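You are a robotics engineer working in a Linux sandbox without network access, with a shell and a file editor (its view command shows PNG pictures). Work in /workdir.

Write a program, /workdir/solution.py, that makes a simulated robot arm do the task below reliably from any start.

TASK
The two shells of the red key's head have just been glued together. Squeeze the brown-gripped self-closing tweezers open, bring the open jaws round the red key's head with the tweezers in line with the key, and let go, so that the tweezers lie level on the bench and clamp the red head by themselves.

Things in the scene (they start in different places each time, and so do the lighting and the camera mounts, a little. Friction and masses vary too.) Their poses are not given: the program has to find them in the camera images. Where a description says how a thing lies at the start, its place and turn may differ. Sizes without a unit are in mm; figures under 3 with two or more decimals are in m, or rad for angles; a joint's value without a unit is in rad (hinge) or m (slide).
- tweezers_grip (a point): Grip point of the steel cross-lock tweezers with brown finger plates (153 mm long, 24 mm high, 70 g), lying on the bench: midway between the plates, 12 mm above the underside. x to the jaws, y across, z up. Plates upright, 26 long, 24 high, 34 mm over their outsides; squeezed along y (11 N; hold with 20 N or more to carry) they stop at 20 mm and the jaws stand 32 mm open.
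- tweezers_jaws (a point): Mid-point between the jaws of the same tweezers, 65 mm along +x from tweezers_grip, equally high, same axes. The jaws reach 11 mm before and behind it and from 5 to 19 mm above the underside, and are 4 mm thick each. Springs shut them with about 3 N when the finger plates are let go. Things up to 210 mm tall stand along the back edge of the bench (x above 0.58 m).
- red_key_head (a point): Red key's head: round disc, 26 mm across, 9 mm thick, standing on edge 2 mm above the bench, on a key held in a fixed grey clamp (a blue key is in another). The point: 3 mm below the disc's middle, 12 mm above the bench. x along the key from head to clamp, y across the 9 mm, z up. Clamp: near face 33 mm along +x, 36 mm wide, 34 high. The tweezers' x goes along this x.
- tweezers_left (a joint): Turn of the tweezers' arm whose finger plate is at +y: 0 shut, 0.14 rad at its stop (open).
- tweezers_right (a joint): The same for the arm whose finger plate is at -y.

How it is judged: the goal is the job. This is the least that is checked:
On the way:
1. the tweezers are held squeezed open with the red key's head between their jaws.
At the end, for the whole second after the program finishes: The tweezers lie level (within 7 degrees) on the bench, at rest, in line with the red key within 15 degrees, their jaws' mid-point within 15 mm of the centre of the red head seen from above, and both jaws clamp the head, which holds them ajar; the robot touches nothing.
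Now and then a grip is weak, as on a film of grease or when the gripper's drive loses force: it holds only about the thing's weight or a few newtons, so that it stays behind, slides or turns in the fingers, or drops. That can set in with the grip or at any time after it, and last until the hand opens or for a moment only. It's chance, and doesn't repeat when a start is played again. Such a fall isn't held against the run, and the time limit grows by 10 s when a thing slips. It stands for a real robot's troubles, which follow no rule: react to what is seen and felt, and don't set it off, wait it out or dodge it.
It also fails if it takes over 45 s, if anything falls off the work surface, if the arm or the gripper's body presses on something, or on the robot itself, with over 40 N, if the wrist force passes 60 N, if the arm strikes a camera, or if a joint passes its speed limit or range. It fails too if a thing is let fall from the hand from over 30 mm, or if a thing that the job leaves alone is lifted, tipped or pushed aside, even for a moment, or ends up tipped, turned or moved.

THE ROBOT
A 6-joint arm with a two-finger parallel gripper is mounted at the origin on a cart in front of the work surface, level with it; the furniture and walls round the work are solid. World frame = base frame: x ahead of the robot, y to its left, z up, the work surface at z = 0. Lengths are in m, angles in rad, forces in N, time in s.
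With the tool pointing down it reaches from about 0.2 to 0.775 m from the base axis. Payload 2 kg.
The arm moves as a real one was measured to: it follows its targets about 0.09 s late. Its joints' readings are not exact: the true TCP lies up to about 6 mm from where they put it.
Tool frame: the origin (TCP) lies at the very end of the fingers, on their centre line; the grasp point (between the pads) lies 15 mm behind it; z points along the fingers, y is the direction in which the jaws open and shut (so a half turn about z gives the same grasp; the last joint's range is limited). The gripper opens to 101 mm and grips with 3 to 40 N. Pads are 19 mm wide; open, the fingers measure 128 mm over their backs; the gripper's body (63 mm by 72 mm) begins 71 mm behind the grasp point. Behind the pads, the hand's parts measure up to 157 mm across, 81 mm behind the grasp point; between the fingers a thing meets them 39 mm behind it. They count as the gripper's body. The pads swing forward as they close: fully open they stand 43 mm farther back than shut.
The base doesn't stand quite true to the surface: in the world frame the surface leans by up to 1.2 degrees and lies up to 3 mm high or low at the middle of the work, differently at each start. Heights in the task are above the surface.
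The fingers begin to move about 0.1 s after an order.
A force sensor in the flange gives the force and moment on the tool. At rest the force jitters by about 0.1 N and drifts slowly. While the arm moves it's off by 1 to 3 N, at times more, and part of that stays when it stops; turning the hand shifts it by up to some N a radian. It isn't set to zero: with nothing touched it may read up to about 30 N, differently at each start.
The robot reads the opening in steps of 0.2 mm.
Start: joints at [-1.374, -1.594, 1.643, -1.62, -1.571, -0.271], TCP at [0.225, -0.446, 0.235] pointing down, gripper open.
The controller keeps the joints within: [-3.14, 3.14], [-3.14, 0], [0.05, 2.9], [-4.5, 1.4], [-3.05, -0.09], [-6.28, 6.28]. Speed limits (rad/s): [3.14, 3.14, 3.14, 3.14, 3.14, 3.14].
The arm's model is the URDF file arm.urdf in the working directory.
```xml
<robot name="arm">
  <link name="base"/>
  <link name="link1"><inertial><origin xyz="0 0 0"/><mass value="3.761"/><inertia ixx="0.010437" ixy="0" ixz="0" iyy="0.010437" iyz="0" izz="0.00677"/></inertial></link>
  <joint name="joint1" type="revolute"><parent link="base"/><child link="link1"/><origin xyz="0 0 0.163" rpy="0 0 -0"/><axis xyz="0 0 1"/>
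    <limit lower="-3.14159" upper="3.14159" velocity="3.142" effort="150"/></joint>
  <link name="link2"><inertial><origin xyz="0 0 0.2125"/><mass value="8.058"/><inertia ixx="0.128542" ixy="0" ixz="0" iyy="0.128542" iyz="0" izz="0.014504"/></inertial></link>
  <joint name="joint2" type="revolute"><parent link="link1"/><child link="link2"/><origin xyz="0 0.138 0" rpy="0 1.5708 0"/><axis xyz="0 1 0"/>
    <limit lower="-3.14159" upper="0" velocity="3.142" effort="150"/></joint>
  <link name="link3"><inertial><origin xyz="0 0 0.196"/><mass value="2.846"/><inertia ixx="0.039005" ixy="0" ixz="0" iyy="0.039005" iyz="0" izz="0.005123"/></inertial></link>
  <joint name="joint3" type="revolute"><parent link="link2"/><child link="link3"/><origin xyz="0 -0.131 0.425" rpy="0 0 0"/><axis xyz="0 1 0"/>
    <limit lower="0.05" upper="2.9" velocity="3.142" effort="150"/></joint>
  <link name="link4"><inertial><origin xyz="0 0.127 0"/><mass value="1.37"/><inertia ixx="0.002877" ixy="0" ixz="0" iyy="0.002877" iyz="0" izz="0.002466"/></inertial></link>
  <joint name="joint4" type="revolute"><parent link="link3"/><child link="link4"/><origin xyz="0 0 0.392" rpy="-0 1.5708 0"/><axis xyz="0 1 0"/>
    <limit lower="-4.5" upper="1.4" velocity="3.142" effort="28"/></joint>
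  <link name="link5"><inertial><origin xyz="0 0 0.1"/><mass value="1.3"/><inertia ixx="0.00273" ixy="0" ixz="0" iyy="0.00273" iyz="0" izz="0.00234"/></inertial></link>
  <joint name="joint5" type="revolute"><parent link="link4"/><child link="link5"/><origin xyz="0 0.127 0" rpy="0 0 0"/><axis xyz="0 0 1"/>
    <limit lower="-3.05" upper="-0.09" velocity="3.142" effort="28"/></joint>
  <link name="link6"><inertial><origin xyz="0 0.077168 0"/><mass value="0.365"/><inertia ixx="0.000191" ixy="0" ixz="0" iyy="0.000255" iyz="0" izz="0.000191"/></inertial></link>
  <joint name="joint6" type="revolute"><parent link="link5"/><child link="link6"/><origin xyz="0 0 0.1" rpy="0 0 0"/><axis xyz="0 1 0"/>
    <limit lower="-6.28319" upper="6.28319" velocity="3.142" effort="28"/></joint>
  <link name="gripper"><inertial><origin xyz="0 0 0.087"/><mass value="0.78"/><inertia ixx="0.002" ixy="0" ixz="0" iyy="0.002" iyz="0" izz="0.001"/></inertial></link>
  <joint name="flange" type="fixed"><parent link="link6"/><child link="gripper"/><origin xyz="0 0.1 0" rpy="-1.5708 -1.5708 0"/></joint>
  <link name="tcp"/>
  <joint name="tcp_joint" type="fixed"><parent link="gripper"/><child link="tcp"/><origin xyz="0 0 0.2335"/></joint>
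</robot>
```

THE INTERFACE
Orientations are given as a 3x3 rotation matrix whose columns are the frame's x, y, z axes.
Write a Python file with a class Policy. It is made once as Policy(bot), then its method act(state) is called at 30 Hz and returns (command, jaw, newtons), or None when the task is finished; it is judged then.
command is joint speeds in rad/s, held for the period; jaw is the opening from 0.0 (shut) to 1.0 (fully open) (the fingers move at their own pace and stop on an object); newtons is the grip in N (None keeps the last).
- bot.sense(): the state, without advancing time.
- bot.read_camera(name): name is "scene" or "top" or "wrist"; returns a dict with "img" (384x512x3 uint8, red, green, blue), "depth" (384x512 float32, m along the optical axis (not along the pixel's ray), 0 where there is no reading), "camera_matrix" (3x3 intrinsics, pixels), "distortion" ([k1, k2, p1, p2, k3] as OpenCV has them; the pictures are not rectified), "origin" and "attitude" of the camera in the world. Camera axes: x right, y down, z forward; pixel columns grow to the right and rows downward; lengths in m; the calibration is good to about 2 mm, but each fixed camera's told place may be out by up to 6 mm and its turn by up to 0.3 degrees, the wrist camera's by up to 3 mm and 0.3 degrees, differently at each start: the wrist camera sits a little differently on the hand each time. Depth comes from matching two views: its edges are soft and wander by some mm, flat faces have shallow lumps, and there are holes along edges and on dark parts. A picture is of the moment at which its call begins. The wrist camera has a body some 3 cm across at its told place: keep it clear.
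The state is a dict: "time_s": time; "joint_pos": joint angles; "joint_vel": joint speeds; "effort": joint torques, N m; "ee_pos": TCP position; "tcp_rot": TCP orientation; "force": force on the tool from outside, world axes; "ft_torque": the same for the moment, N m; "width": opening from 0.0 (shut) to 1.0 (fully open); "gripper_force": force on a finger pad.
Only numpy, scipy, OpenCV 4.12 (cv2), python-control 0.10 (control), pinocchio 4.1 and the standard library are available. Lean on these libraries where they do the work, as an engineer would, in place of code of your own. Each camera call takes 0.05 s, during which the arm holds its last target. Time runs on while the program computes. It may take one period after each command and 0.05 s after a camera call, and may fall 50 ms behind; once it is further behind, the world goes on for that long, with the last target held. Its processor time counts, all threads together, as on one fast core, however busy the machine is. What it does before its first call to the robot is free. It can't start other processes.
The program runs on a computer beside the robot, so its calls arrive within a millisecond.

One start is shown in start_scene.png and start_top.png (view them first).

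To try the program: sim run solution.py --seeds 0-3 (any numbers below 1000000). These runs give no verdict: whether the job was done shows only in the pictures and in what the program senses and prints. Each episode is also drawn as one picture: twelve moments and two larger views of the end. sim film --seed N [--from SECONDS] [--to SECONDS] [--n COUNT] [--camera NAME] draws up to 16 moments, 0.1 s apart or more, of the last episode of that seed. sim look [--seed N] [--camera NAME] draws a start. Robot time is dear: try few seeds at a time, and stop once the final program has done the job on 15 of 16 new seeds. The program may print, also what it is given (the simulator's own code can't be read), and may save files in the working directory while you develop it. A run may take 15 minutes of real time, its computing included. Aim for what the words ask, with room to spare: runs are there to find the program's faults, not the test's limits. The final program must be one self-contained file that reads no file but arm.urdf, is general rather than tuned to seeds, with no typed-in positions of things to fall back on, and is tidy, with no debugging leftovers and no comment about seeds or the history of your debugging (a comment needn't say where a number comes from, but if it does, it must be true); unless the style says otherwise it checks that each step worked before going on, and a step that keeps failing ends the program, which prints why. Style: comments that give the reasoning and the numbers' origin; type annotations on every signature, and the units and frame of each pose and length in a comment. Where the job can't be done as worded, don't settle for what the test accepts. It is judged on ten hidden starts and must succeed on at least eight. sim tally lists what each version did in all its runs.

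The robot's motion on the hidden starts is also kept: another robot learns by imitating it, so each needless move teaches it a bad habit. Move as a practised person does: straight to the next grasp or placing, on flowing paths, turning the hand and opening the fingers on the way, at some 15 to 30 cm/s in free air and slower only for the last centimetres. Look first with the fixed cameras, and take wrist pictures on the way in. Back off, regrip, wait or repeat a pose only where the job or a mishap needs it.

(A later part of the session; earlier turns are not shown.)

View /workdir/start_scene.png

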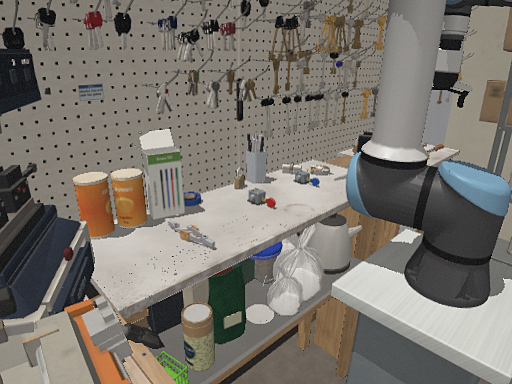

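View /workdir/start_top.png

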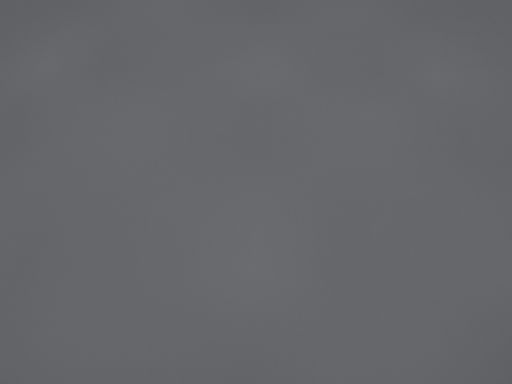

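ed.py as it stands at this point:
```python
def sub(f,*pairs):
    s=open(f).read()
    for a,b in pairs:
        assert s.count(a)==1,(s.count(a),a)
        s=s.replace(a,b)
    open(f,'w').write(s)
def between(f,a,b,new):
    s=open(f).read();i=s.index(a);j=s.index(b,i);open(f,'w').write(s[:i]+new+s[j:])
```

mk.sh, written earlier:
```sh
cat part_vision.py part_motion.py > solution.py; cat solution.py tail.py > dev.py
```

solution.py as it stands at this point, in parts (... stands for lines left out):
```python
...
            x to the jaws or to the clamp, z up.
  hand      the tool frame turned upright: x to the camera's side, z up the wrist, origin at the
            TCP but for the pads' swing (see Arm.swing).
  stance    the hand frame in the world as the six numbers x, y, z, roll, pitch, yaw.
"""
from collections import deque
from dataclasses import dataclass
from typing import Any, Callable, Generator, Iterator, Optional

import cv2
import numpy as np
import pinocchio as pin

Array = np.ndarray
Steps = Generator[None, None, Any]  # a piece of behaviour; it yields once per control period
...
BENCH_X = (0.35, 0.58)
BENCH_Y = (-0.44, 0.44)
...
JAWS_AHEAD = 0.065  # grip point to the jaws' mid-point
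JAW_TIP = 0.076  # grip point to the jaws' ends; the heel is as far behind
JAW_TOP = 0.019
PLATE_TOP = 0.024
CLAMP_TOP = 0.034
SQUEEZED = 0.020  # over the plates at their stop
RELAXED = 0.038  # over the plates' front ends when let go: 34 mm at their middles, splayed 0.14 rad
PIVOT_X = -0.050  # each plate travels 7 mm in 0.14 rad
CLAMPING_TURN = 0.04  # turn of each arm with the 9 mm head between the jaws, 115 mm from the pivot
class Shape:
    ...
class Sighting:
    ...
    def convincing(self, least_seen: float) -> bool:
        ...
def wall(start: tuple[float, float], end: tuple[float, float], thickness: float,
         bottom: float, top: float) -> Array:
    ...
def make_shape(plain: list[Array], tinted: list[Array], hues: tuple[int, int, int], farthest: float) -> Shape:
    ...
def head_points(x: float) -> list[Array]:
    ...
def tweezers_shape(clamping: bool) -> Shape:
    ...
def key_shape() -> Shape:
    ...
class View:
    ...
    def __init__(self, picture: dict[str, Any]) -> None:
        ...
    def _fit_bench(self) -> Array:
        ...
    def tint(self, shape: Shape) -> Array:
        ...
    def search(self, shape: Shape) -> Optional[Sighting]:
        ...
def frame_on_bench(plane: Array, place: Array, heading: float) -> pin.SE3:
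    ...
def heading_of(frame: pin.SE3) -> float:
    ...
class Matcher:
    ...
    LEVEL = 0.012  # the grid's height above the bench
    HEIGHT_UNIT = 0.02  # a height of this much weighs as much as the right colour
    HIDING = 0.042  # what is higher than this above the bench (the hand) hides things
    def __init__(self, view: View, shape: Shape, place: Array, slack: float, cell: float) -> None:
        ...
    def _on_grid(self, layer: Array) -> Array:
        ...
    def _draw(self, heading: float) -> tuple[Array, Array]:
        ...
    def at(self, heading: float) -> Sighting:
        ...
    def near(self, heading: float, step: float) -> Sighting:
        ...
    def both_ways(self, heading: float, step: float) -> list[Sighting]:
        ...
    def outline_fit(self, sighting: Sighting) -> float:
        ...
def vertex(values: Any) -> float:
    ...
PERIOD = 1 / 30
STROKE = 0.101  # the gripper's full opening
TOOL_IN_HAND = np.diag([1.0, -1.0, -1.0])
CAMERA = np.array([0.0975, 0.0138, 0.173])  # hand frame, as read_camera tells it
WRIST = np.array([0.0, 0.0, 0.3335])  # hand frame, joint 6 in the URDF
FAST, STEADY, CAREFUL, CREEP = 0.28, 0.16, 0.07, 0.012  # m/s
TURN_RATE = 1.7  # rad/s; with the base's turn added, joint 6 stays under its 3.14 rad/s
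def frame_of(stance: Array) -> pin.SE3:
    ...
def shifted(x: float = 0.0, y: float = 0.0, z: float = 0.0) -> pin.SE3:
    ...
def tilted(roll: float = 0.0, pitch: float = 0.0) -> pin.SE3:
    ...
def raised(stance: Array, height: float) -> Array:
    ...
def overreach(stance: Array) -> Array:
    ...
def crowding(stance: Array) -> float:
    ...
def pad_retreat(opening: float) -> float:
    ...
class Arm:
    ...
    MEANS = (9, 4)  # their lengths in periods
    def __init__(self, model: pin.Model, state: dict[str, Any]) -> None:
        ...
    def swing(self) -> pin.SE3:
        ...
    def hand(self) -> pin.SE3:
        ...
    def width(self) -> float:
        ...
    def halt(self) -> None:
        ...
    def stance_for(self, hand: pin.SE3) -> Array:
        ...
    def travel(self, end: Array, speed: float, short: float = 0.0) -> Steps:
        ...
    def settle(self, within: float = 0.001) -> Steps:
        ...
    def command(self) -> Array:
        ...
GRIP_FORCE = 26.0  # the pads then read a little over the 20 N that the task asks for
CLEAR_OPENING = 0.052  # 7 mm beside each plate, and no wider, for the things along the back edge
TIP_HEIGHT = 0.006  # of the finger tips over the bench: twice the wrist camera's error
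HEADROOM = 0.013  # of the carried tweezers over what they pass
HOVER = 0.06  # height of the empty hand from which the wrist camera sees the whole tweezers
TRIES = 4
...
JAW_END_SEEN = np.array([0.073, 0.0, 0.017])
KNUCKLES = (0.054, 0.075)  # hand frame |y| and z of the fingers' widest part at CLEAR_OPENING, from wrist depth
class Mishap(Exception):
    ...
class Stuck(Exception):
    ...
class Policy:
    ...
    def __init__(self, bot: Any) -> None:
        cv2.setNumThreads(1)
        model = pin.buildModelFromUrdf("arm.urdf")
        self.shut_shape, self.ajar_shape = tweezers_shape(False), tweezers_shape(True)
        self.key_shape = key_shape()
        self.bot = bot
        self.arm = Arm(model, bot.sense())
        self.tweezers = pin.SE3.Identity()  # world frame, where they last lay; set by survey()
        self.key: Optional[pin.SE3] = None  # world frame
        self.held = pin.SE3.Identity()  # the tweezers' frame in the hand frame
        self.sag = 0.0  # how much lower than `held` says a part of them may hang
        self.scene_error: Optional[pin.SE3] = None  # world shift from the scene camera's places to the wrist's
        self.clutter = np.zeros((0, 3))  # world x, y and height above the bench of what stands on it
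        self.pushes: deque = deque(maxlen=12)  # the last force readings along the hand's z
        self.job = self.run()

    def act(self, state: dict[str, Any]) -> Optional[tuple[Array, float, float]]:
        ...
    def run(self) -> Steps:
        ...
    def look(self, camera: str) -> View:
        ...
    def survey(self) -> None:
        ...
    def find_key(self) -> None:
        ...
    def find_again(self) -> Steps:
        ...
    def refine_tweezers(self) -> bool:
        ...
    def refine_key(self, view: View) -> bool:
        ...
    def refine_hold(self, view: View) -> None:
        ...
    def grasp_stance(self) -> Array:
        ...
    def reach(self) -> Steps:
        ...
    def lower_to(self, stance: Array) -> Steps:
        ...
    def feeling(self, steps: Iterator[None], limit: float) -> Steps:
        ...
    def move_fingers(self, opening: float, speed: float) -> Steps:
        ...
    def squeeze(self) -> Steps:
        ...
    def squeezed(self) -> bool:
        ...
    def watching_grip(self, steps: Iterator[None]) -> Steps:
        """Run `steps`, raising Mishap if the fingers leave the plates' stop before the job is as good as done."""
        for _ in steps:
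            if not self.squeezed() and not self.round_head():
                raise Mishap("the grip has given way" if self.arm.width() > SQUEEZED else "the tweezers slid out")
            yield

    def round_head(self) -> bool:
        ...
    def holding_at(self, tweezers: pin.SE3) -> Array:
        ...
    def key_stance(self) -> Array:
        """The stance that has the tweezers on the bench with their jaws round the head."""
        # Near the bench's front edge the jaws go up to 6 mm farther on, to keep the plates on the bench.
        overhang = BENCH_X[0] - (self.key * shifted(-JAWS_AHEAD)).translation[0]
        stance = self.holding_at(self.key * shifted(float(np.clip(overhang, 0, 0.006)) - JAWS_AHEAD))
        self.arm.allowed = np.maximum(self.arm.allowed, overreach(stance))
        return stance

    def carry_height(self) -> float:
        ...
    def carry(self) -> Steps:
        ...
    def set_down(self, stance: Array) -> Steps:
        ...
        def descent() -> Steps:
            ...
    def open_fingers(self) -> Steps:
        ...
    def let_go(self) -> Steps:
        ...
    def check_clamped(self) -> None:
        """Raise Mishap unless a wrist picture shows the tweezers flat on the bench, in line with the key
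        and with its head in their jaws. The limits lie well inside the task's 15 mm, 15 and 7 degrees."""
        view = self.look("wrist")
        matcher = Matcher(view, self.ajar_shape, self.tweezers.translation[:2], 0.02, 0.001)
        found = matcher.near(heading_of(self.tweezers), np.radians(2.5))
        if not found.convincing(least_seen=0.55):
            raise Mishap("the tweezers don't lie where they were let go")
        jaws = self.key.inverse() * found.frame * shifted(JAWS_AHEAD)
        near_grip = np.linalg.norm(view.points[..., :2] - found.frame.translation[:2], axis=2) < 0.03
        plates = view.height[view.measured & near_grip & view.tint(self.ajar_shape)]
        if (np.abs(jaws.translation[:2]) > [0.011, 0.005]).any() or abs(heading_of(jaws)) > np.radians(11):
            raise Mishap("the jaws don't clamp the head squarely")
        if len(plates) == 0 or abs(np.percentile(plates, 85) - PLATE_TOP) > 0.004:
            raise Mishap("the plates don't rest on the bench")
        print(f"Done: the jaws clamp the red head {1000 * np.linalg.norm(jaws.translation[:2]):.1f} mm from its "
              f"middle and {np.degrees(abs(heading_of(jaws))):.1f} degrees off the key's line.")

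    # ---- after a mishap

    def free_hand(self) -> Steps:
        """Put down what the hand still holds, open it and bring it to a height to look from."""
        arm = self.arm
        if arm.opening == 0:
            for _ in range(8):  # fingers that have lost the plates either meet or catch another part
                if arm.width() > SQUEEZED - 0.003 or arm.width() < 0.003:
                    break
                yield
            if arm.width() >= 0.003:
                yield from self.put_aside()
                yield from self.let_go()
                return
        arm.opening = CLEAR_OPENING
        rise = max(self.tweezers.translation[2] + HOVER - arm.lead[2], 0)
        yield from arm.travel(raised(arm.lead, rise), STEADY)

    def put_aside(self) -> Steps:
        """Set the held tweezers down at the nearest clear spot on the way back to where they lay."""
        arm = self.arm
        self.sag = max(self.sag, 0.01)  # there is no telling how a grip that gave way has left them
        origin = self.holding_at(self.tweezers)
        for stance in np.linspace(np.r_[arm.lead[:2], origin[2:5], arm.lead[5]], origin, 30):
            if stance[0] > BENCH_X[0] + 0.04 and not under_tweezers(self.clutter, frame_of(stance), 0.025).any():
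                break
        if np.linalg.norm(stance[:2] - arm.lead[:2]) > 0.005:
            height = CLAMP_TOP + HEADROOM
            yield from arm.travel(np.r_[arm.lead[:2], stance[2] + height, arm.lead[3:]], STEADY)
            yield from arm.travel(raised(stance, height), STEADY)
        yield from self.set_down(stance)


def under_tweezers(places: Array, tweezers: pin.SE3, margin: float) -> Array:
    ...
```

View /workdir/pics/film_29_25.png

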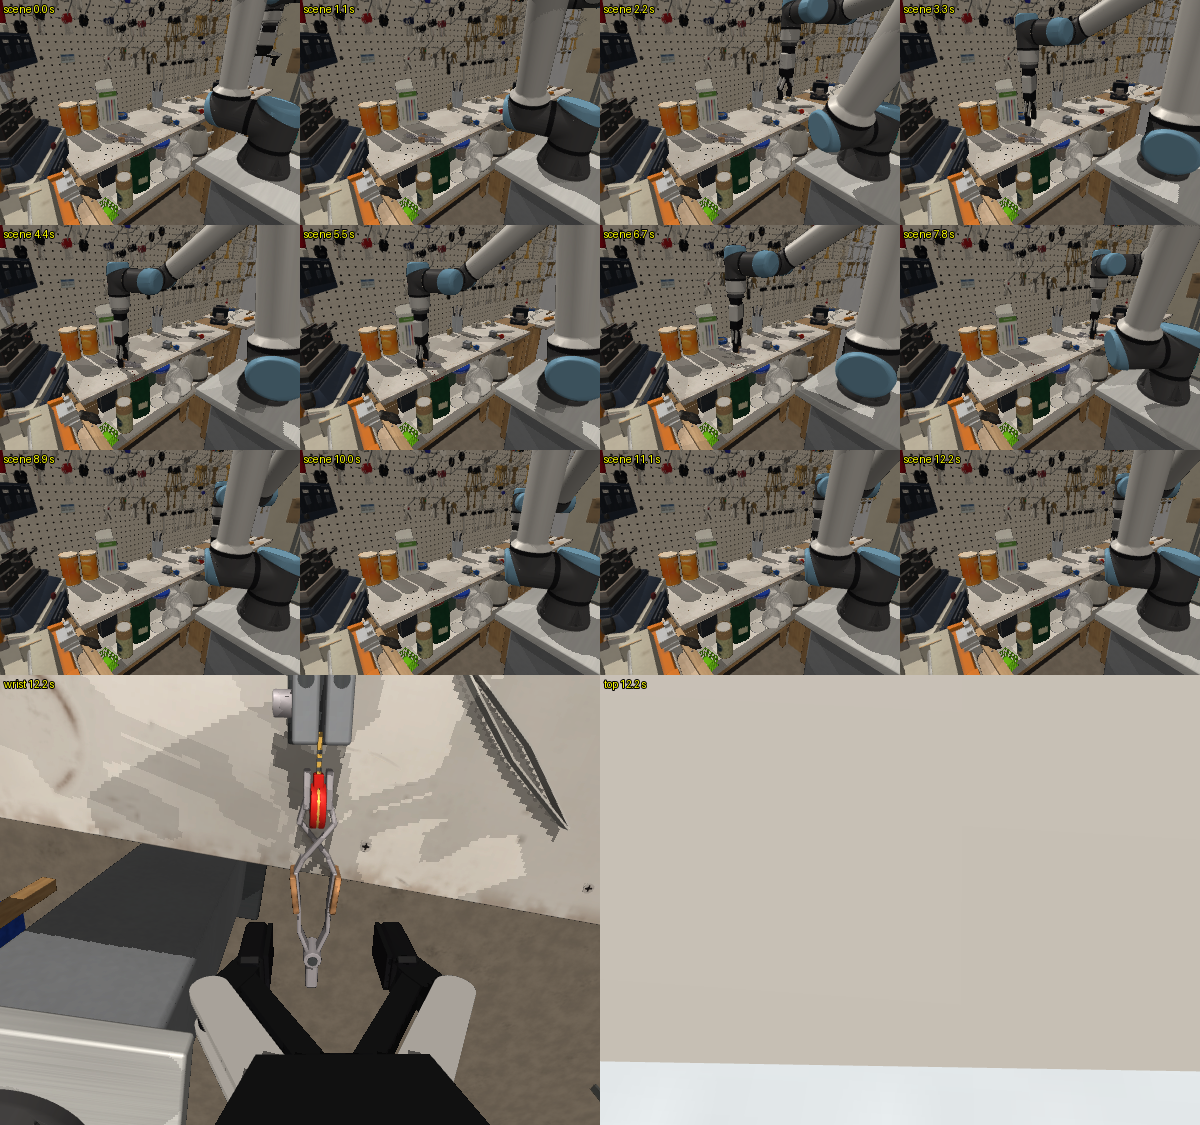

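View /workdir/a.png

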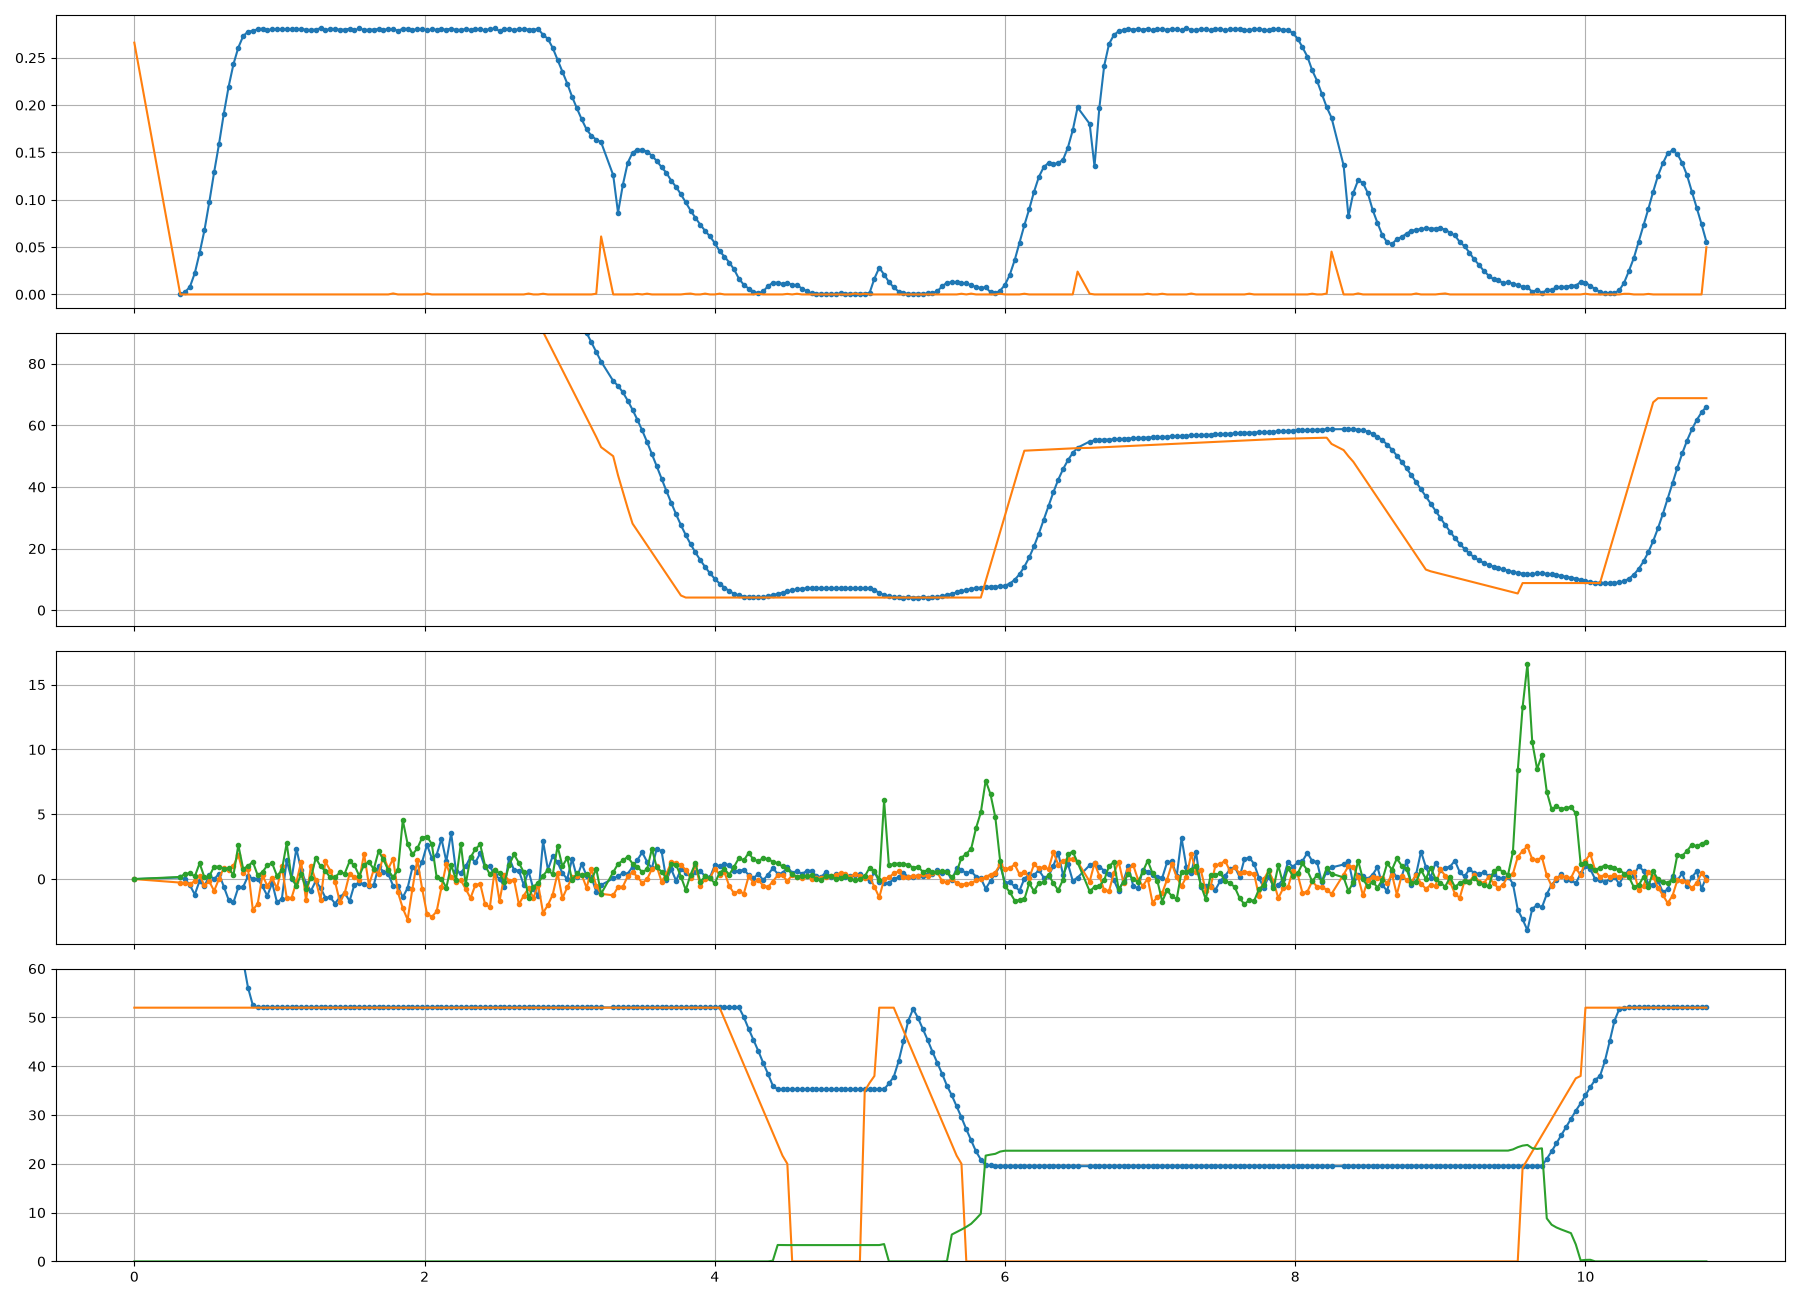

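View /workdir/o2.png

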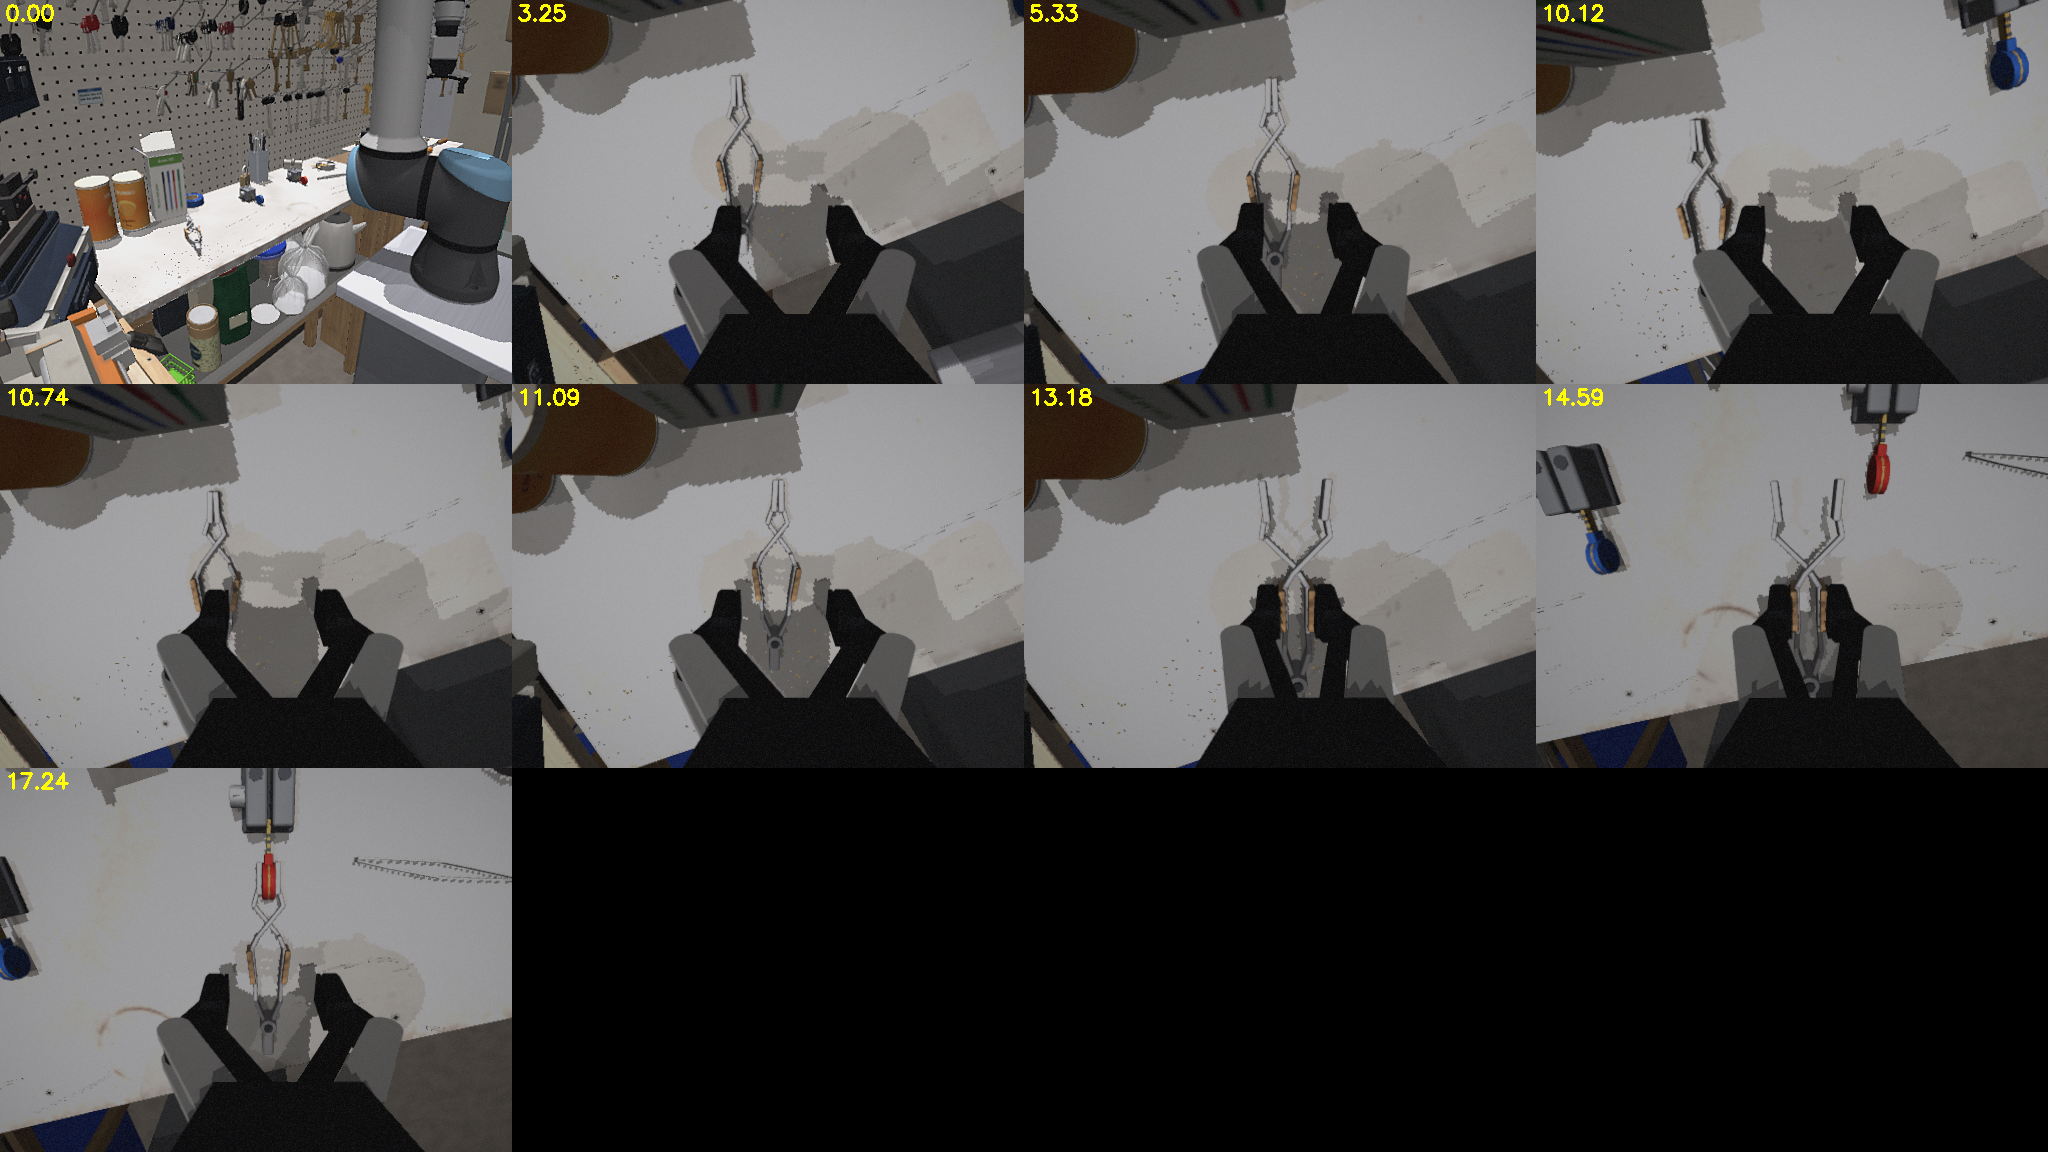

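```bash
cd /workdir; python3 - <<'E'
from ed import *
M='part_motion.py'
between(M,'    def free_hand','    def put_aside','''    def free_hand(self) -> Steps:
        """Put down what the hand still holds, open it and bring it to a height to look from. Fingers
        that have lost the plates may have caught another part, so the hand is empty only once they meet."""
        arm = self.arm
        if arm.opening == 0:
            for _ in self.put_aside():
                if arm.width() < 0.003:
                    break
                yield
            else:
                yield from self.let_go()
                return
        arm.opening = CLEAR_OPENING
        rise = max(self.tweezers.translation[2] + HOVER - arm.lead[2], 0)
        yield from arm.travel(raised(arm.lead, rise), STEADY)

''')
sub(M,('up to 6 mm farther','up to 8 mm farther'),('0, 0.006))','0, 0.008))'),
('''        if len(plates) == 0 or abs(np.percentile(plates, 85) - PLATE_TOP) > 0.004:
            raise Mishap("the plates don't rest on the bench")
''','''        plate_top = np.percentile(plates, 85) if len(plates) else np.inf
        if plate_top > PLATE_TOP + 0.004:
            raise Mishap("the plates don't rest on the bench")
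        if plate_top < PLATE_TOP - 0.004:
            raise Stuck("the head is clamped, but the plates hang over the bench's edge")
'''),
('''the plates' stop before the job is as good as done."""''','''the plates' stop too early."""'''),
("the last force readings along the hand's z","the last force readings (N) along the hand's z"))
E
sh mk.sh; python3 -m pyflakes solution.py 2>/dev/null; sed -n '/def carry_height/,$p' solution.py
mk(){ (cat dev.py; echo "KIND,T0,DUR='$2',$3,$4"; cat inj.py) > $1.py; }; mk fc drop 1.5 0.6; sim run fc.py --seeds 26
sim run solution.py --seeds 1000-1007
```

```text
solution.py:18:1: 'typing.Callable' imported but unused
    def carry_height(self) -> float:
        """The height above the bench that clears the clamps and anything taller on the way to the key."""
        way = np.linspace(self.arm.lead, self.key_stance(), 12)
        passed = np.any([under_tweezers(self.clutter, frame_of(stance), 0.005) for stance in way], axis=0)
        return float(self.clutter[passed, 2].max(initial=CLAMP_TOP)) + HEADROOM

    def carry(self) -> Steps:
        """Lift the tweezers, swing them over the key and set them down with the jaws round its head."""
        arm = self.arm
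        height = self.carry_height()
        yield from arm.travel(raised(arm.lead, height), STEADY)
        # The swing begins while the real hand, which trails the lead, is still lifting. Once it is up,
        # and before it passes over anything, a picture shows whether the tweezers came along.
        swing = arm.travel(raised(self.key_stance(), height), FAST, short=0.2)
        for _ in range(20):
            if arm.hand().translation[2] > arm.lead[2] - 0.003:
                break
            next(swing, None)
            yield
        self.refine_hold(self.look("wrist"))
        yield from swing
        yield from arm.travel(raised(self.key_stance(), height), STEADY)
        for _ in range(10):  # the camera sees only 0.12 ahead of the TCP; the clamp must have come into that
            if (arm.hand() * self.held).actInv(self.key.translation)[0] < JAWS_AHEAD + 0.012:
                break
            yield
        for _ in range(3):
            view = self.look("wrist")
            self.refine_hold(view)
            if self.refine_key(view):
                break
            yield from arm.settle(0.005)
        else:
            raise Mishap("the wrist camera doesn't show the red key")
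        stance = self.key_stance()
        yield from arm.travel(raised(stance, height - 0.008), CAREFUL)
        yield from self.set_down(stance)
        if arm.lead[2] - stance[2] > 0.012:
            raise Mishap("the tweezers met something above the bench")

    def set_down(self, stance: Array) -> Steps:
        """Lower the tweezers until the bench bears them; `stance` is where that is expected, to 4 mm.
        The contact is stiff, about 30 N a millimetre, hence the creeping."""
        def descent() -> Steps:
            slow_from = min(0.004 + self.sag, self.arm.lead[2] - stance[2])
            yield from self.arm.travel(raised(stance, slow_from), CAREFUL)
            yield from self.arm.travel(raised(stance, -0.004), CREEP)
            yield from self.arm.settle()

        # Tweezers that hang askew are pressed harder, which turns them level between the pads.
        yield from self.feeling(descent(), 5.5 if self.sag < 0.003 else 11.0)

    def open_fingers(self) -> Steps:
        """Let the springs shut the jaws gently, then open the fingers clear of the plates."""
        arm = self.arm
        arm.opening = max(arm.width() - 0.002, 0.0)
        yield from self.move_fingers(RELAXED, 0.05)
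        arm.opening = CLEAR_OPENING
        for _ in range(30):
            if arm.width() > RELAXED:
                return
            yield
        raise Stuck("the fingers don't open")

    def let_go(self) -> Steps:
        """Leave the tweezers where they are and lift the hand clear."""
        self.tweezers = self.arm.hand() * self.held
        yield from self.open_fingers()
        yield from self.arm.travel(raised(self.arm.lead, HOVER), STEADY)
        yield from self.arm.settle(0.003)

    def check_clamped(self) -> None:
        """Raise Mishap unless a wrist picture shows the tweezers flat on the bench, in line with the key
        and with its head in their jaws. The limits lie well inside the task's 15 mm, 15 and 7 degrees."""
        view = self.look("wrist")
        matcher = Matcher(view, self.ajar_shape, self.tweezers.translation[:2], 0.02, 0.001)
        found = matcher.near(heading_of(self.tweezers), np.radians(2.5))
        if not found.convincing(least_seen=0.55):
            raise Mishap("the tweezers don't lie where they were let go")
        jaws = self.key.inverse() * found.frame * shifted(JAWS_AHEAD)
        near_grip = np.linalg.norm(view.points[..., :2] - found.frame.translation[:2], axis=2) < 0.03
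        plates = view.height[view.measured & near_grip & view.tint(self.ajar_shape)]
        if (np.abs(jaws.translation[:2]) > [0.011, 0.005]).any() or abs(heading_of(jaws)) > np.radians(11):
            raise Mishap("the jaws don't clamp the head squarely")
        plate_top = np.percentile(plates, 85) if len(plates) else np.inf
        if plate_top > PLATE_TOP + 0.004:
            raise Mishap("the plates don't rest on the bench")
        if plate_top < PLATE_TOP - 0.004:
            raise Stuck("the head is clamped, but the plates hang over the bench's edge")
        print(f"Done: the jaws clamp the red head {1000 * np.linalg.norm(jaws.translation[:2]):.1f} mm from its "
              f"middle and {np.degrees(abs(heading_of(jaws))):.1f} degrees off the key's line.")

    # ---- after a mishap

    def free_hand(self) -> Steps:
        """Put down what the hand still holds, open it and bring it to a height to look from. Fingers
        that have lost the plates may have caught another part, so the hand is empty only once they meet."""
        arm = self.arm
        if arm.opening == 0:
            for _ in self.put_aside():
                if arm.width() < 0.003:
                    break
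                yield
            else:
                yield from self.let_go()
                return
        arm.opening = CLEAR_OPENING
        rise = max(self.tweezers.translation[2] + HOVER - arm.lead[2], 0)
        yield from arm.travel(raised(arm.lead, rise), STEADY)

    def put_aside(self) -> Steps:
        """Set the held tweezers down at the nearest clear spot on the way back to where they lay."""
        arm = self.arm
        self.sag = max(self.sag, 0.01)  # there is no telling how a grip that gave way has left them
        origin = self.holding_at(self.tweezers)
        for stance in np.linspace(np.r_[arm.lead[:2], origin[2:5], arm.lead[5]], origin, 30):
            if stance[0] > BENCH_X[0] + 0.04 and not under_tweezers(self.clutter, frame_of(stance), 0.025).any():
                break
        if np.linalg.norm(stance[:2] - arm.lead[:2]) > 0.005:
            height = CLAMP_TOP + HEADROOM
            yield from arm.travel(np.r_[arm.lead[:2], stance[2] + height, arm.lead[3:]], STEADY)
            yield from arm.travel(raised(stance, height), STEADY)
        yield from self.set_down(stance)


def under_tweezers(places: Array, tweezers: pin.SE3, margin: float) -> Array:
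    """Mask of the places (rows that begin with world x, y) within `margin` of the tweezers' outline."""
    local = (places[:, :2] - tweezers.translation[:2]) @ tweezers.rotation[:2, :2]
    return (np.abs(local) < [JAW_TIP + margin, 0.022 + margin]).all(axis=1)
seed 26: ran (13.76 s, 0.31 s of it while the program computed)
  peaks (forces smoothed over 0.04 s; joint_speed as a share of its limit): {'wrist_N': 14.22, 'joint_speed': 0.56}
  printed:
    0.00 survey [413.9 361.7  -9.9] -69.9 [461.3  99.7  -9.1] -9.9
    3.58 tw True [419.8 360.   -1.8] -71.0 tcp [406. 328.  76.]
    6.4 s: the jaws are not where the hand should hold them
    7.19 again [ 4.143e+02  1.578e+02 -4.000e-01] -16.7
    7.39 tw True [ 4.147e+02  1.581e+02 -3.000e-01] -16.8 tcp [407. 165.  58.]
    9.89 key True [4.666e+02 9.050e+01 1.000e-01] -11.5 tcp [412. 145.  51.]
    Done: the jaws clamp the red head 0.8 mm from its middle and 0.4 degrees off the key's line.
    data/r1799222491860.pkl
seed 26 drawn, picture: /workdir/pics/film_32_26.png
1 run
seed 1000: ran (10.36 s, 0.24 s of it while the program computed)
  peaks (forces smoothed over 0.04 s; joint_speed as a share of its limit): {'wrist_N': 17.0, 'joint_speed': 0.65}
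  printed:
    Done: the jaws clamp the red head 0.6 mm from its middle and 0.3 degrees off the key's line.
seed 1001: ran (10.25 s, 0.25 s of it while the program computed)
  peaks (forces smoothed over 0.04 s; joint_speed as a share of its limit): {'wrist_N': 14.01, 'joint_speed': 0.34}
  printed:
    Done: the jaws clamp the red head 7.6 mm from its middle and 0.5 degrees off the key's line.
seed 1002: ran (9.92 s, 0.23 s of it while the program computed)
  peaks (forces smoothed over 0.04 s; joint_speed as a share of its limit): {'wrist_N': 18.41, 'joint_speed': 0.26}
  printed:
    Done: the jaws clamp the red head 0.4 mm from its middle and 1.1 degrees off the key's line.
seed 1003: ran (11.22 s, 0.23 s of it while the program computed)
  peaks (forces smoothed over 0.04 s; joint_speed as a share of its limit): {'wrist_N': 15.24, 'joint_speed': 0.66}
  printed:
    Done: the jaws clamp the red head 1.0 mm from its middle and 0.5 degrees off the key's line.
seed 1004: ran (11.17 s, 0.23 s of it while the program computed)
  peaks (forces smoothed over 0.04 s; joint_speed as a share of its limit): {'wrist_N': 11.88, 'joint_speed': 0.7}
  printed:
    Done: the jaws clamp the red head 1.2 mm from its middle and 0.5 degrees off the key's line.
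seed 1005: ran (10.52 s, 0.21 s of it while the program computed)
  peaks (forces smoothed over 0.04 s; joint_speed as a share of its limit): {'wrist_N': 13.45, 'joint_speed': 0.27}
  printed:
    Done: the jaws clamp the red head 0.7 mm from its middle and 0.7 degrees off the key's line.
seed 1006: ran (10.89 s, 0.24 s of it while the program computed)
  peaks (forces smoothed over 0.04 s; joint_speed as a share of its limit): {'wrist_N': 15.72, 'joint_speed': 0.74}
  printed:
    Done: the jaws clamp the red head 0.5 mm from its middle and 0.1 degrees off the key's line.
seed 1007: ran (10.07 s, 0.26 s of it while the program computed)
  peaks (forces smoothed over 0.04 s; joint_speed as a share of its limit): {'wrist_N': 15.61, 'joint_speed': 0.28}
  printed:
    Done: the jaws clamp the red head 1.1 mm from its middle and 0.1 degrees off the key's line.
seed 1000 drawn, picture: /workdir/pics/film_40_1000.png
seed 1001 drawn, picture: /workdir/pics/film_40_1001.png
seed 1002 drawn, picture: /workdir/pics/film_40_1002.png
seed 1003 drawn, picture: /workdir/pics/film_40_1003.png
seed 1004 drawn, picture: /workdir/pics/film_40_1004.png
seed 1005 drawn, picture: /workdir/pics/film_40_1005.png
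seed 1006 drawn, picture: /workdir/pics/film_40_1006.png
seed 1007 drawn, picture: /workdir/pics/film_40_1007.png
8 run
```

```bash
cd /workdir; sed -i 's/Any, Callable, /Any, /' part_vision.py; sh mk.sh; python3 -m pyflakes solution.py; sim run solution.py --seeds 1008-1015 | grep -v drawn; python3 - <<'E'
import cv2,glob,numpy as np
im=[cv2.imread(glob.glob(f'pics/film_*_{s}.png')[-1])[675:1075,130:530] for s in range(1000,1016)]
cv2.imwrite('o.png',np.vstack([np.hstack(im[i:i+4]) for i in range(0,16,4)]))
E
sim tally | tail -30
```

View /workdir/o.png

```text
seed 1008: ran (10.56 s, 0.24 s of it while the program computed)
  peaks (forces smoothed over 0.04 s; joint_speed as a share of its limit): {'wrist_N': 14.77, 'joint_speed': 0.4}
  printed:
    Done: the jaws clamp the red head 1.1 mm from its middle and 0.4 degrees off the key's line.
seed 1009: ran (9.88 s, 0.23 s of it while the program computed)
  peaks (forces smoothed over 0.04 s; joint_speed as a share of its limit): {'wrist_N': 17.07, 'joint_speed': 0.27}
  printed:
    Done: the jaws clamp the red head 0.8 mm from its middle and 0.2 degrees off the key's line.
seed 1010: ran (10.64 s, 0.23 s of it while the program computed)
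  peaks (forces smoothed over 0.04 s; joint_speed as a share of its limit): {'wrist_N': 16.23, 'joint_speed': 0.71}
  printed:
    Done: the jaws clamp the red head 0.9 mm from its middle and 0.4 degrees off the key's line.
seed 1011: ran (11.45 s, 0.23 s of it while the program computed)
  peaks (forces smoothed over 0.04 s; joint_speed as a share of its limit): {'wrist_N': 16.99, 'joint_speed': 0.63}
  printed:
    Done: the jaws clamp the red head 1.2 mm from its middle and 0.0 degrees off the key's line.
seed 1012: ran (9.94 s, 0.23 s of it while the program computed)
  peaks (forces smoothed over 0.04 s; joint_speed as a share of its limit): {'wrist_N': 15.55, 'joint_speed': 0.63}
  printed:
    Done: the jaws clamp the red head 1.0 mm from its middle and 0.0 degrees off the key's line.
seed 1013: ran (10.87 s, 0.22 s of it while the program computed)
  peaks (forces smoothed over 0.04 s; joint_speed as a share of its limit): {'wrist_N': 13.39, 'joint_speed': 0.35}
  printed:
    Done: the jaws clamp the red head 0.6 mm from its middle and 0.3 degrees off the key's line.
seed 1014: ran (11.54 s, 0.21 s of it while the program computed)
  peaks (forces smoothed over 0.04 s; joint_speed as a share of its limit): {'wrist_N': 10.59, 'joint_speed': 0.38}
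  printed:
    Done: the jaws clamp the red head 1.9 mm from its middle and 0.9 degrees off the key's line.
seed 1015: ran (10.75 s, 0.23 s of it while the program computed)
  peaks (forces smoothed over 0.04 s; joint_speed as a share of its limit): {'wrist_N': 18.03, 'joint_speed': 0.28}
  printed:
    Done: the jaws clamp the red head 0.5 mm from its middle and 0.8 degrees off the key's line.
8 run
versions 1-3: 9 runs
version 4, dev.py: 6 runs, on seeds 2-7; peak wrist force 19 N, highest fall 0 mm, largest shift of a thing to be left alone 0 mm
version 5, dev.py: 8 runs, on seeds 8-15; peak wrist force 18 N, highest fall 0 mm, largest shift of a thing to be left alone 0 mm
version 6, fa.py: 1 runs, on seeds 16; peak wrist force 15 N, highest fall 0 mm, largest shift of a thing to be left alone 0 mm
version 7, fb.py: 1 runs, on seeds 17; peak wrist force 12 N, highest fall 0 mm, largest shift of a thing to be left alone 0 mm
version 8, fc.py: 2 runs, on seeds 18-19; peak wrist force 21 N, highest fall 26 mm, largest shift of a thing to be left alone 0 mm
version 9, fd.py: 1 runs, on seeds 20; peak wrist force 20 N, highest fall 0 mm, largest shift of a thing to be left alone 0 mm
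version 10, fa.py: 1 runs, on seeds 25; peak wrist force 14 N, highest fall 0 mm, largest shift of a thing to be left alone 0 mm
version 11, fb.py: 1 runs, on seeds 14; peak wrist force 12 N, highest fall 1 mm, largest shift of a thing to be left alone 0 mm
version 12, fc.py: 1 runs, on seeds 24; peak wrist force 13 N, highest fall 16 mm, largest shift of a thing to be left alone 0 mm
version 13, fc.py: 1 runs, on seeds 26; peak wrist force 14 N, highest fall 32 mm, largest shift of a thing to be left alone 0 mm
version 14, solution.py: 8 runs, on seeds 1000-1007; peak wrist force 18 N, highest fall 0 mm, largest shift of a thing to be left alone 0 mm
version 15, solution.py as it stands: 8 runs, on seeds 1008-1015; peak wrist force 18 N, highest fall 0 mm, largest shift of a thing to be left alone 0 mm
```

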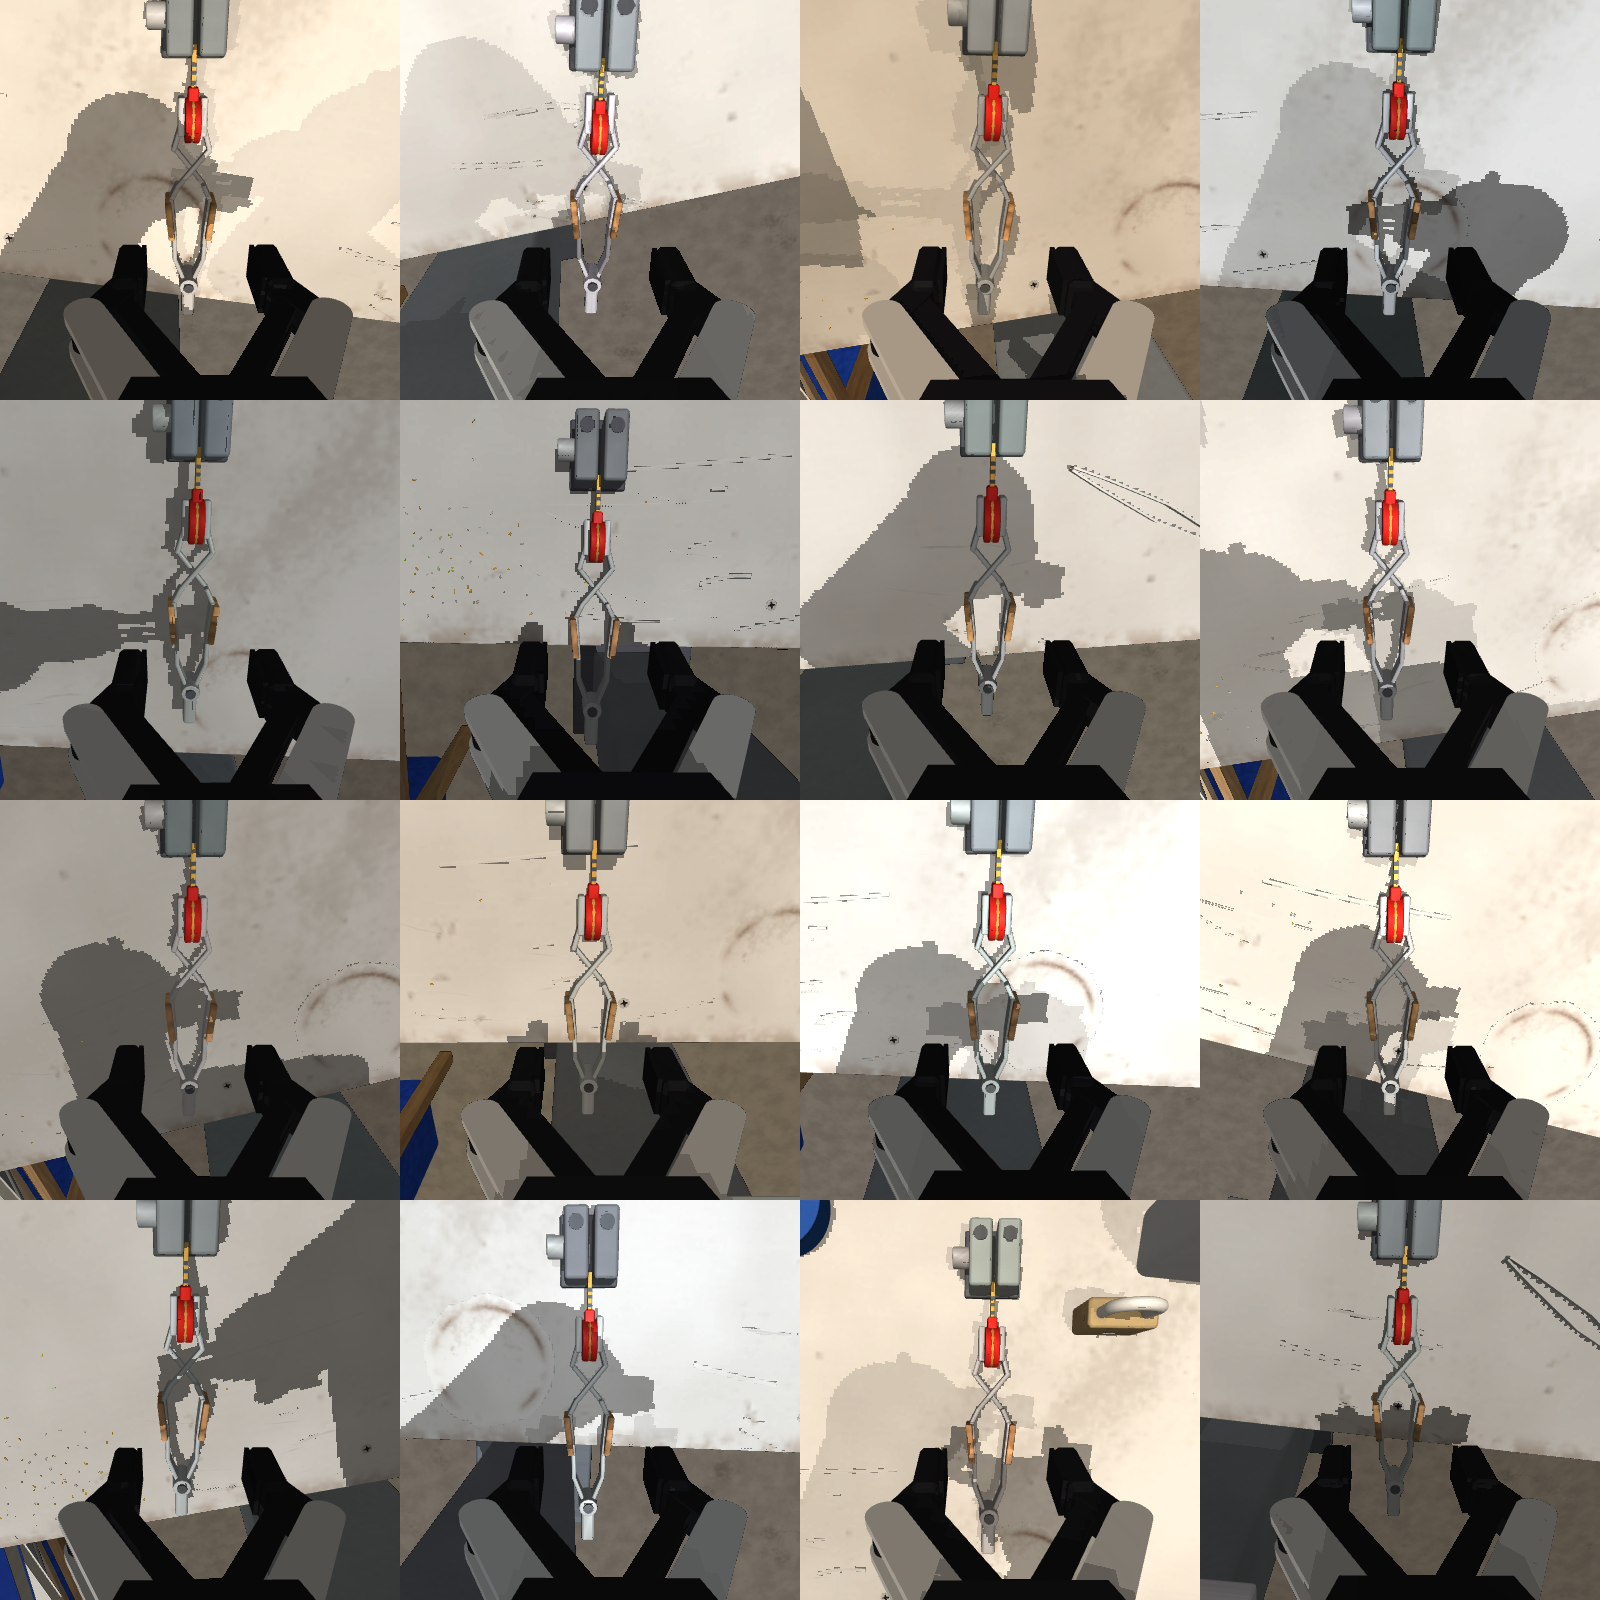

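```bash
cd /workdir; mkdir -p dev && mv part_*.py tail.py inj.py dev.py f[a-d].py probe*.py t[2-5v].py v.py pl.py ed.py mk.sh a.png a2.png o.png o2.png data dev/; rm -rf __pycache__; ls; grep -niE "seed|debug|pickle|note\(" solution.py
```

```text
arm.urdf
dev
pics
solution.py
start_scene.png
start_top.png
```

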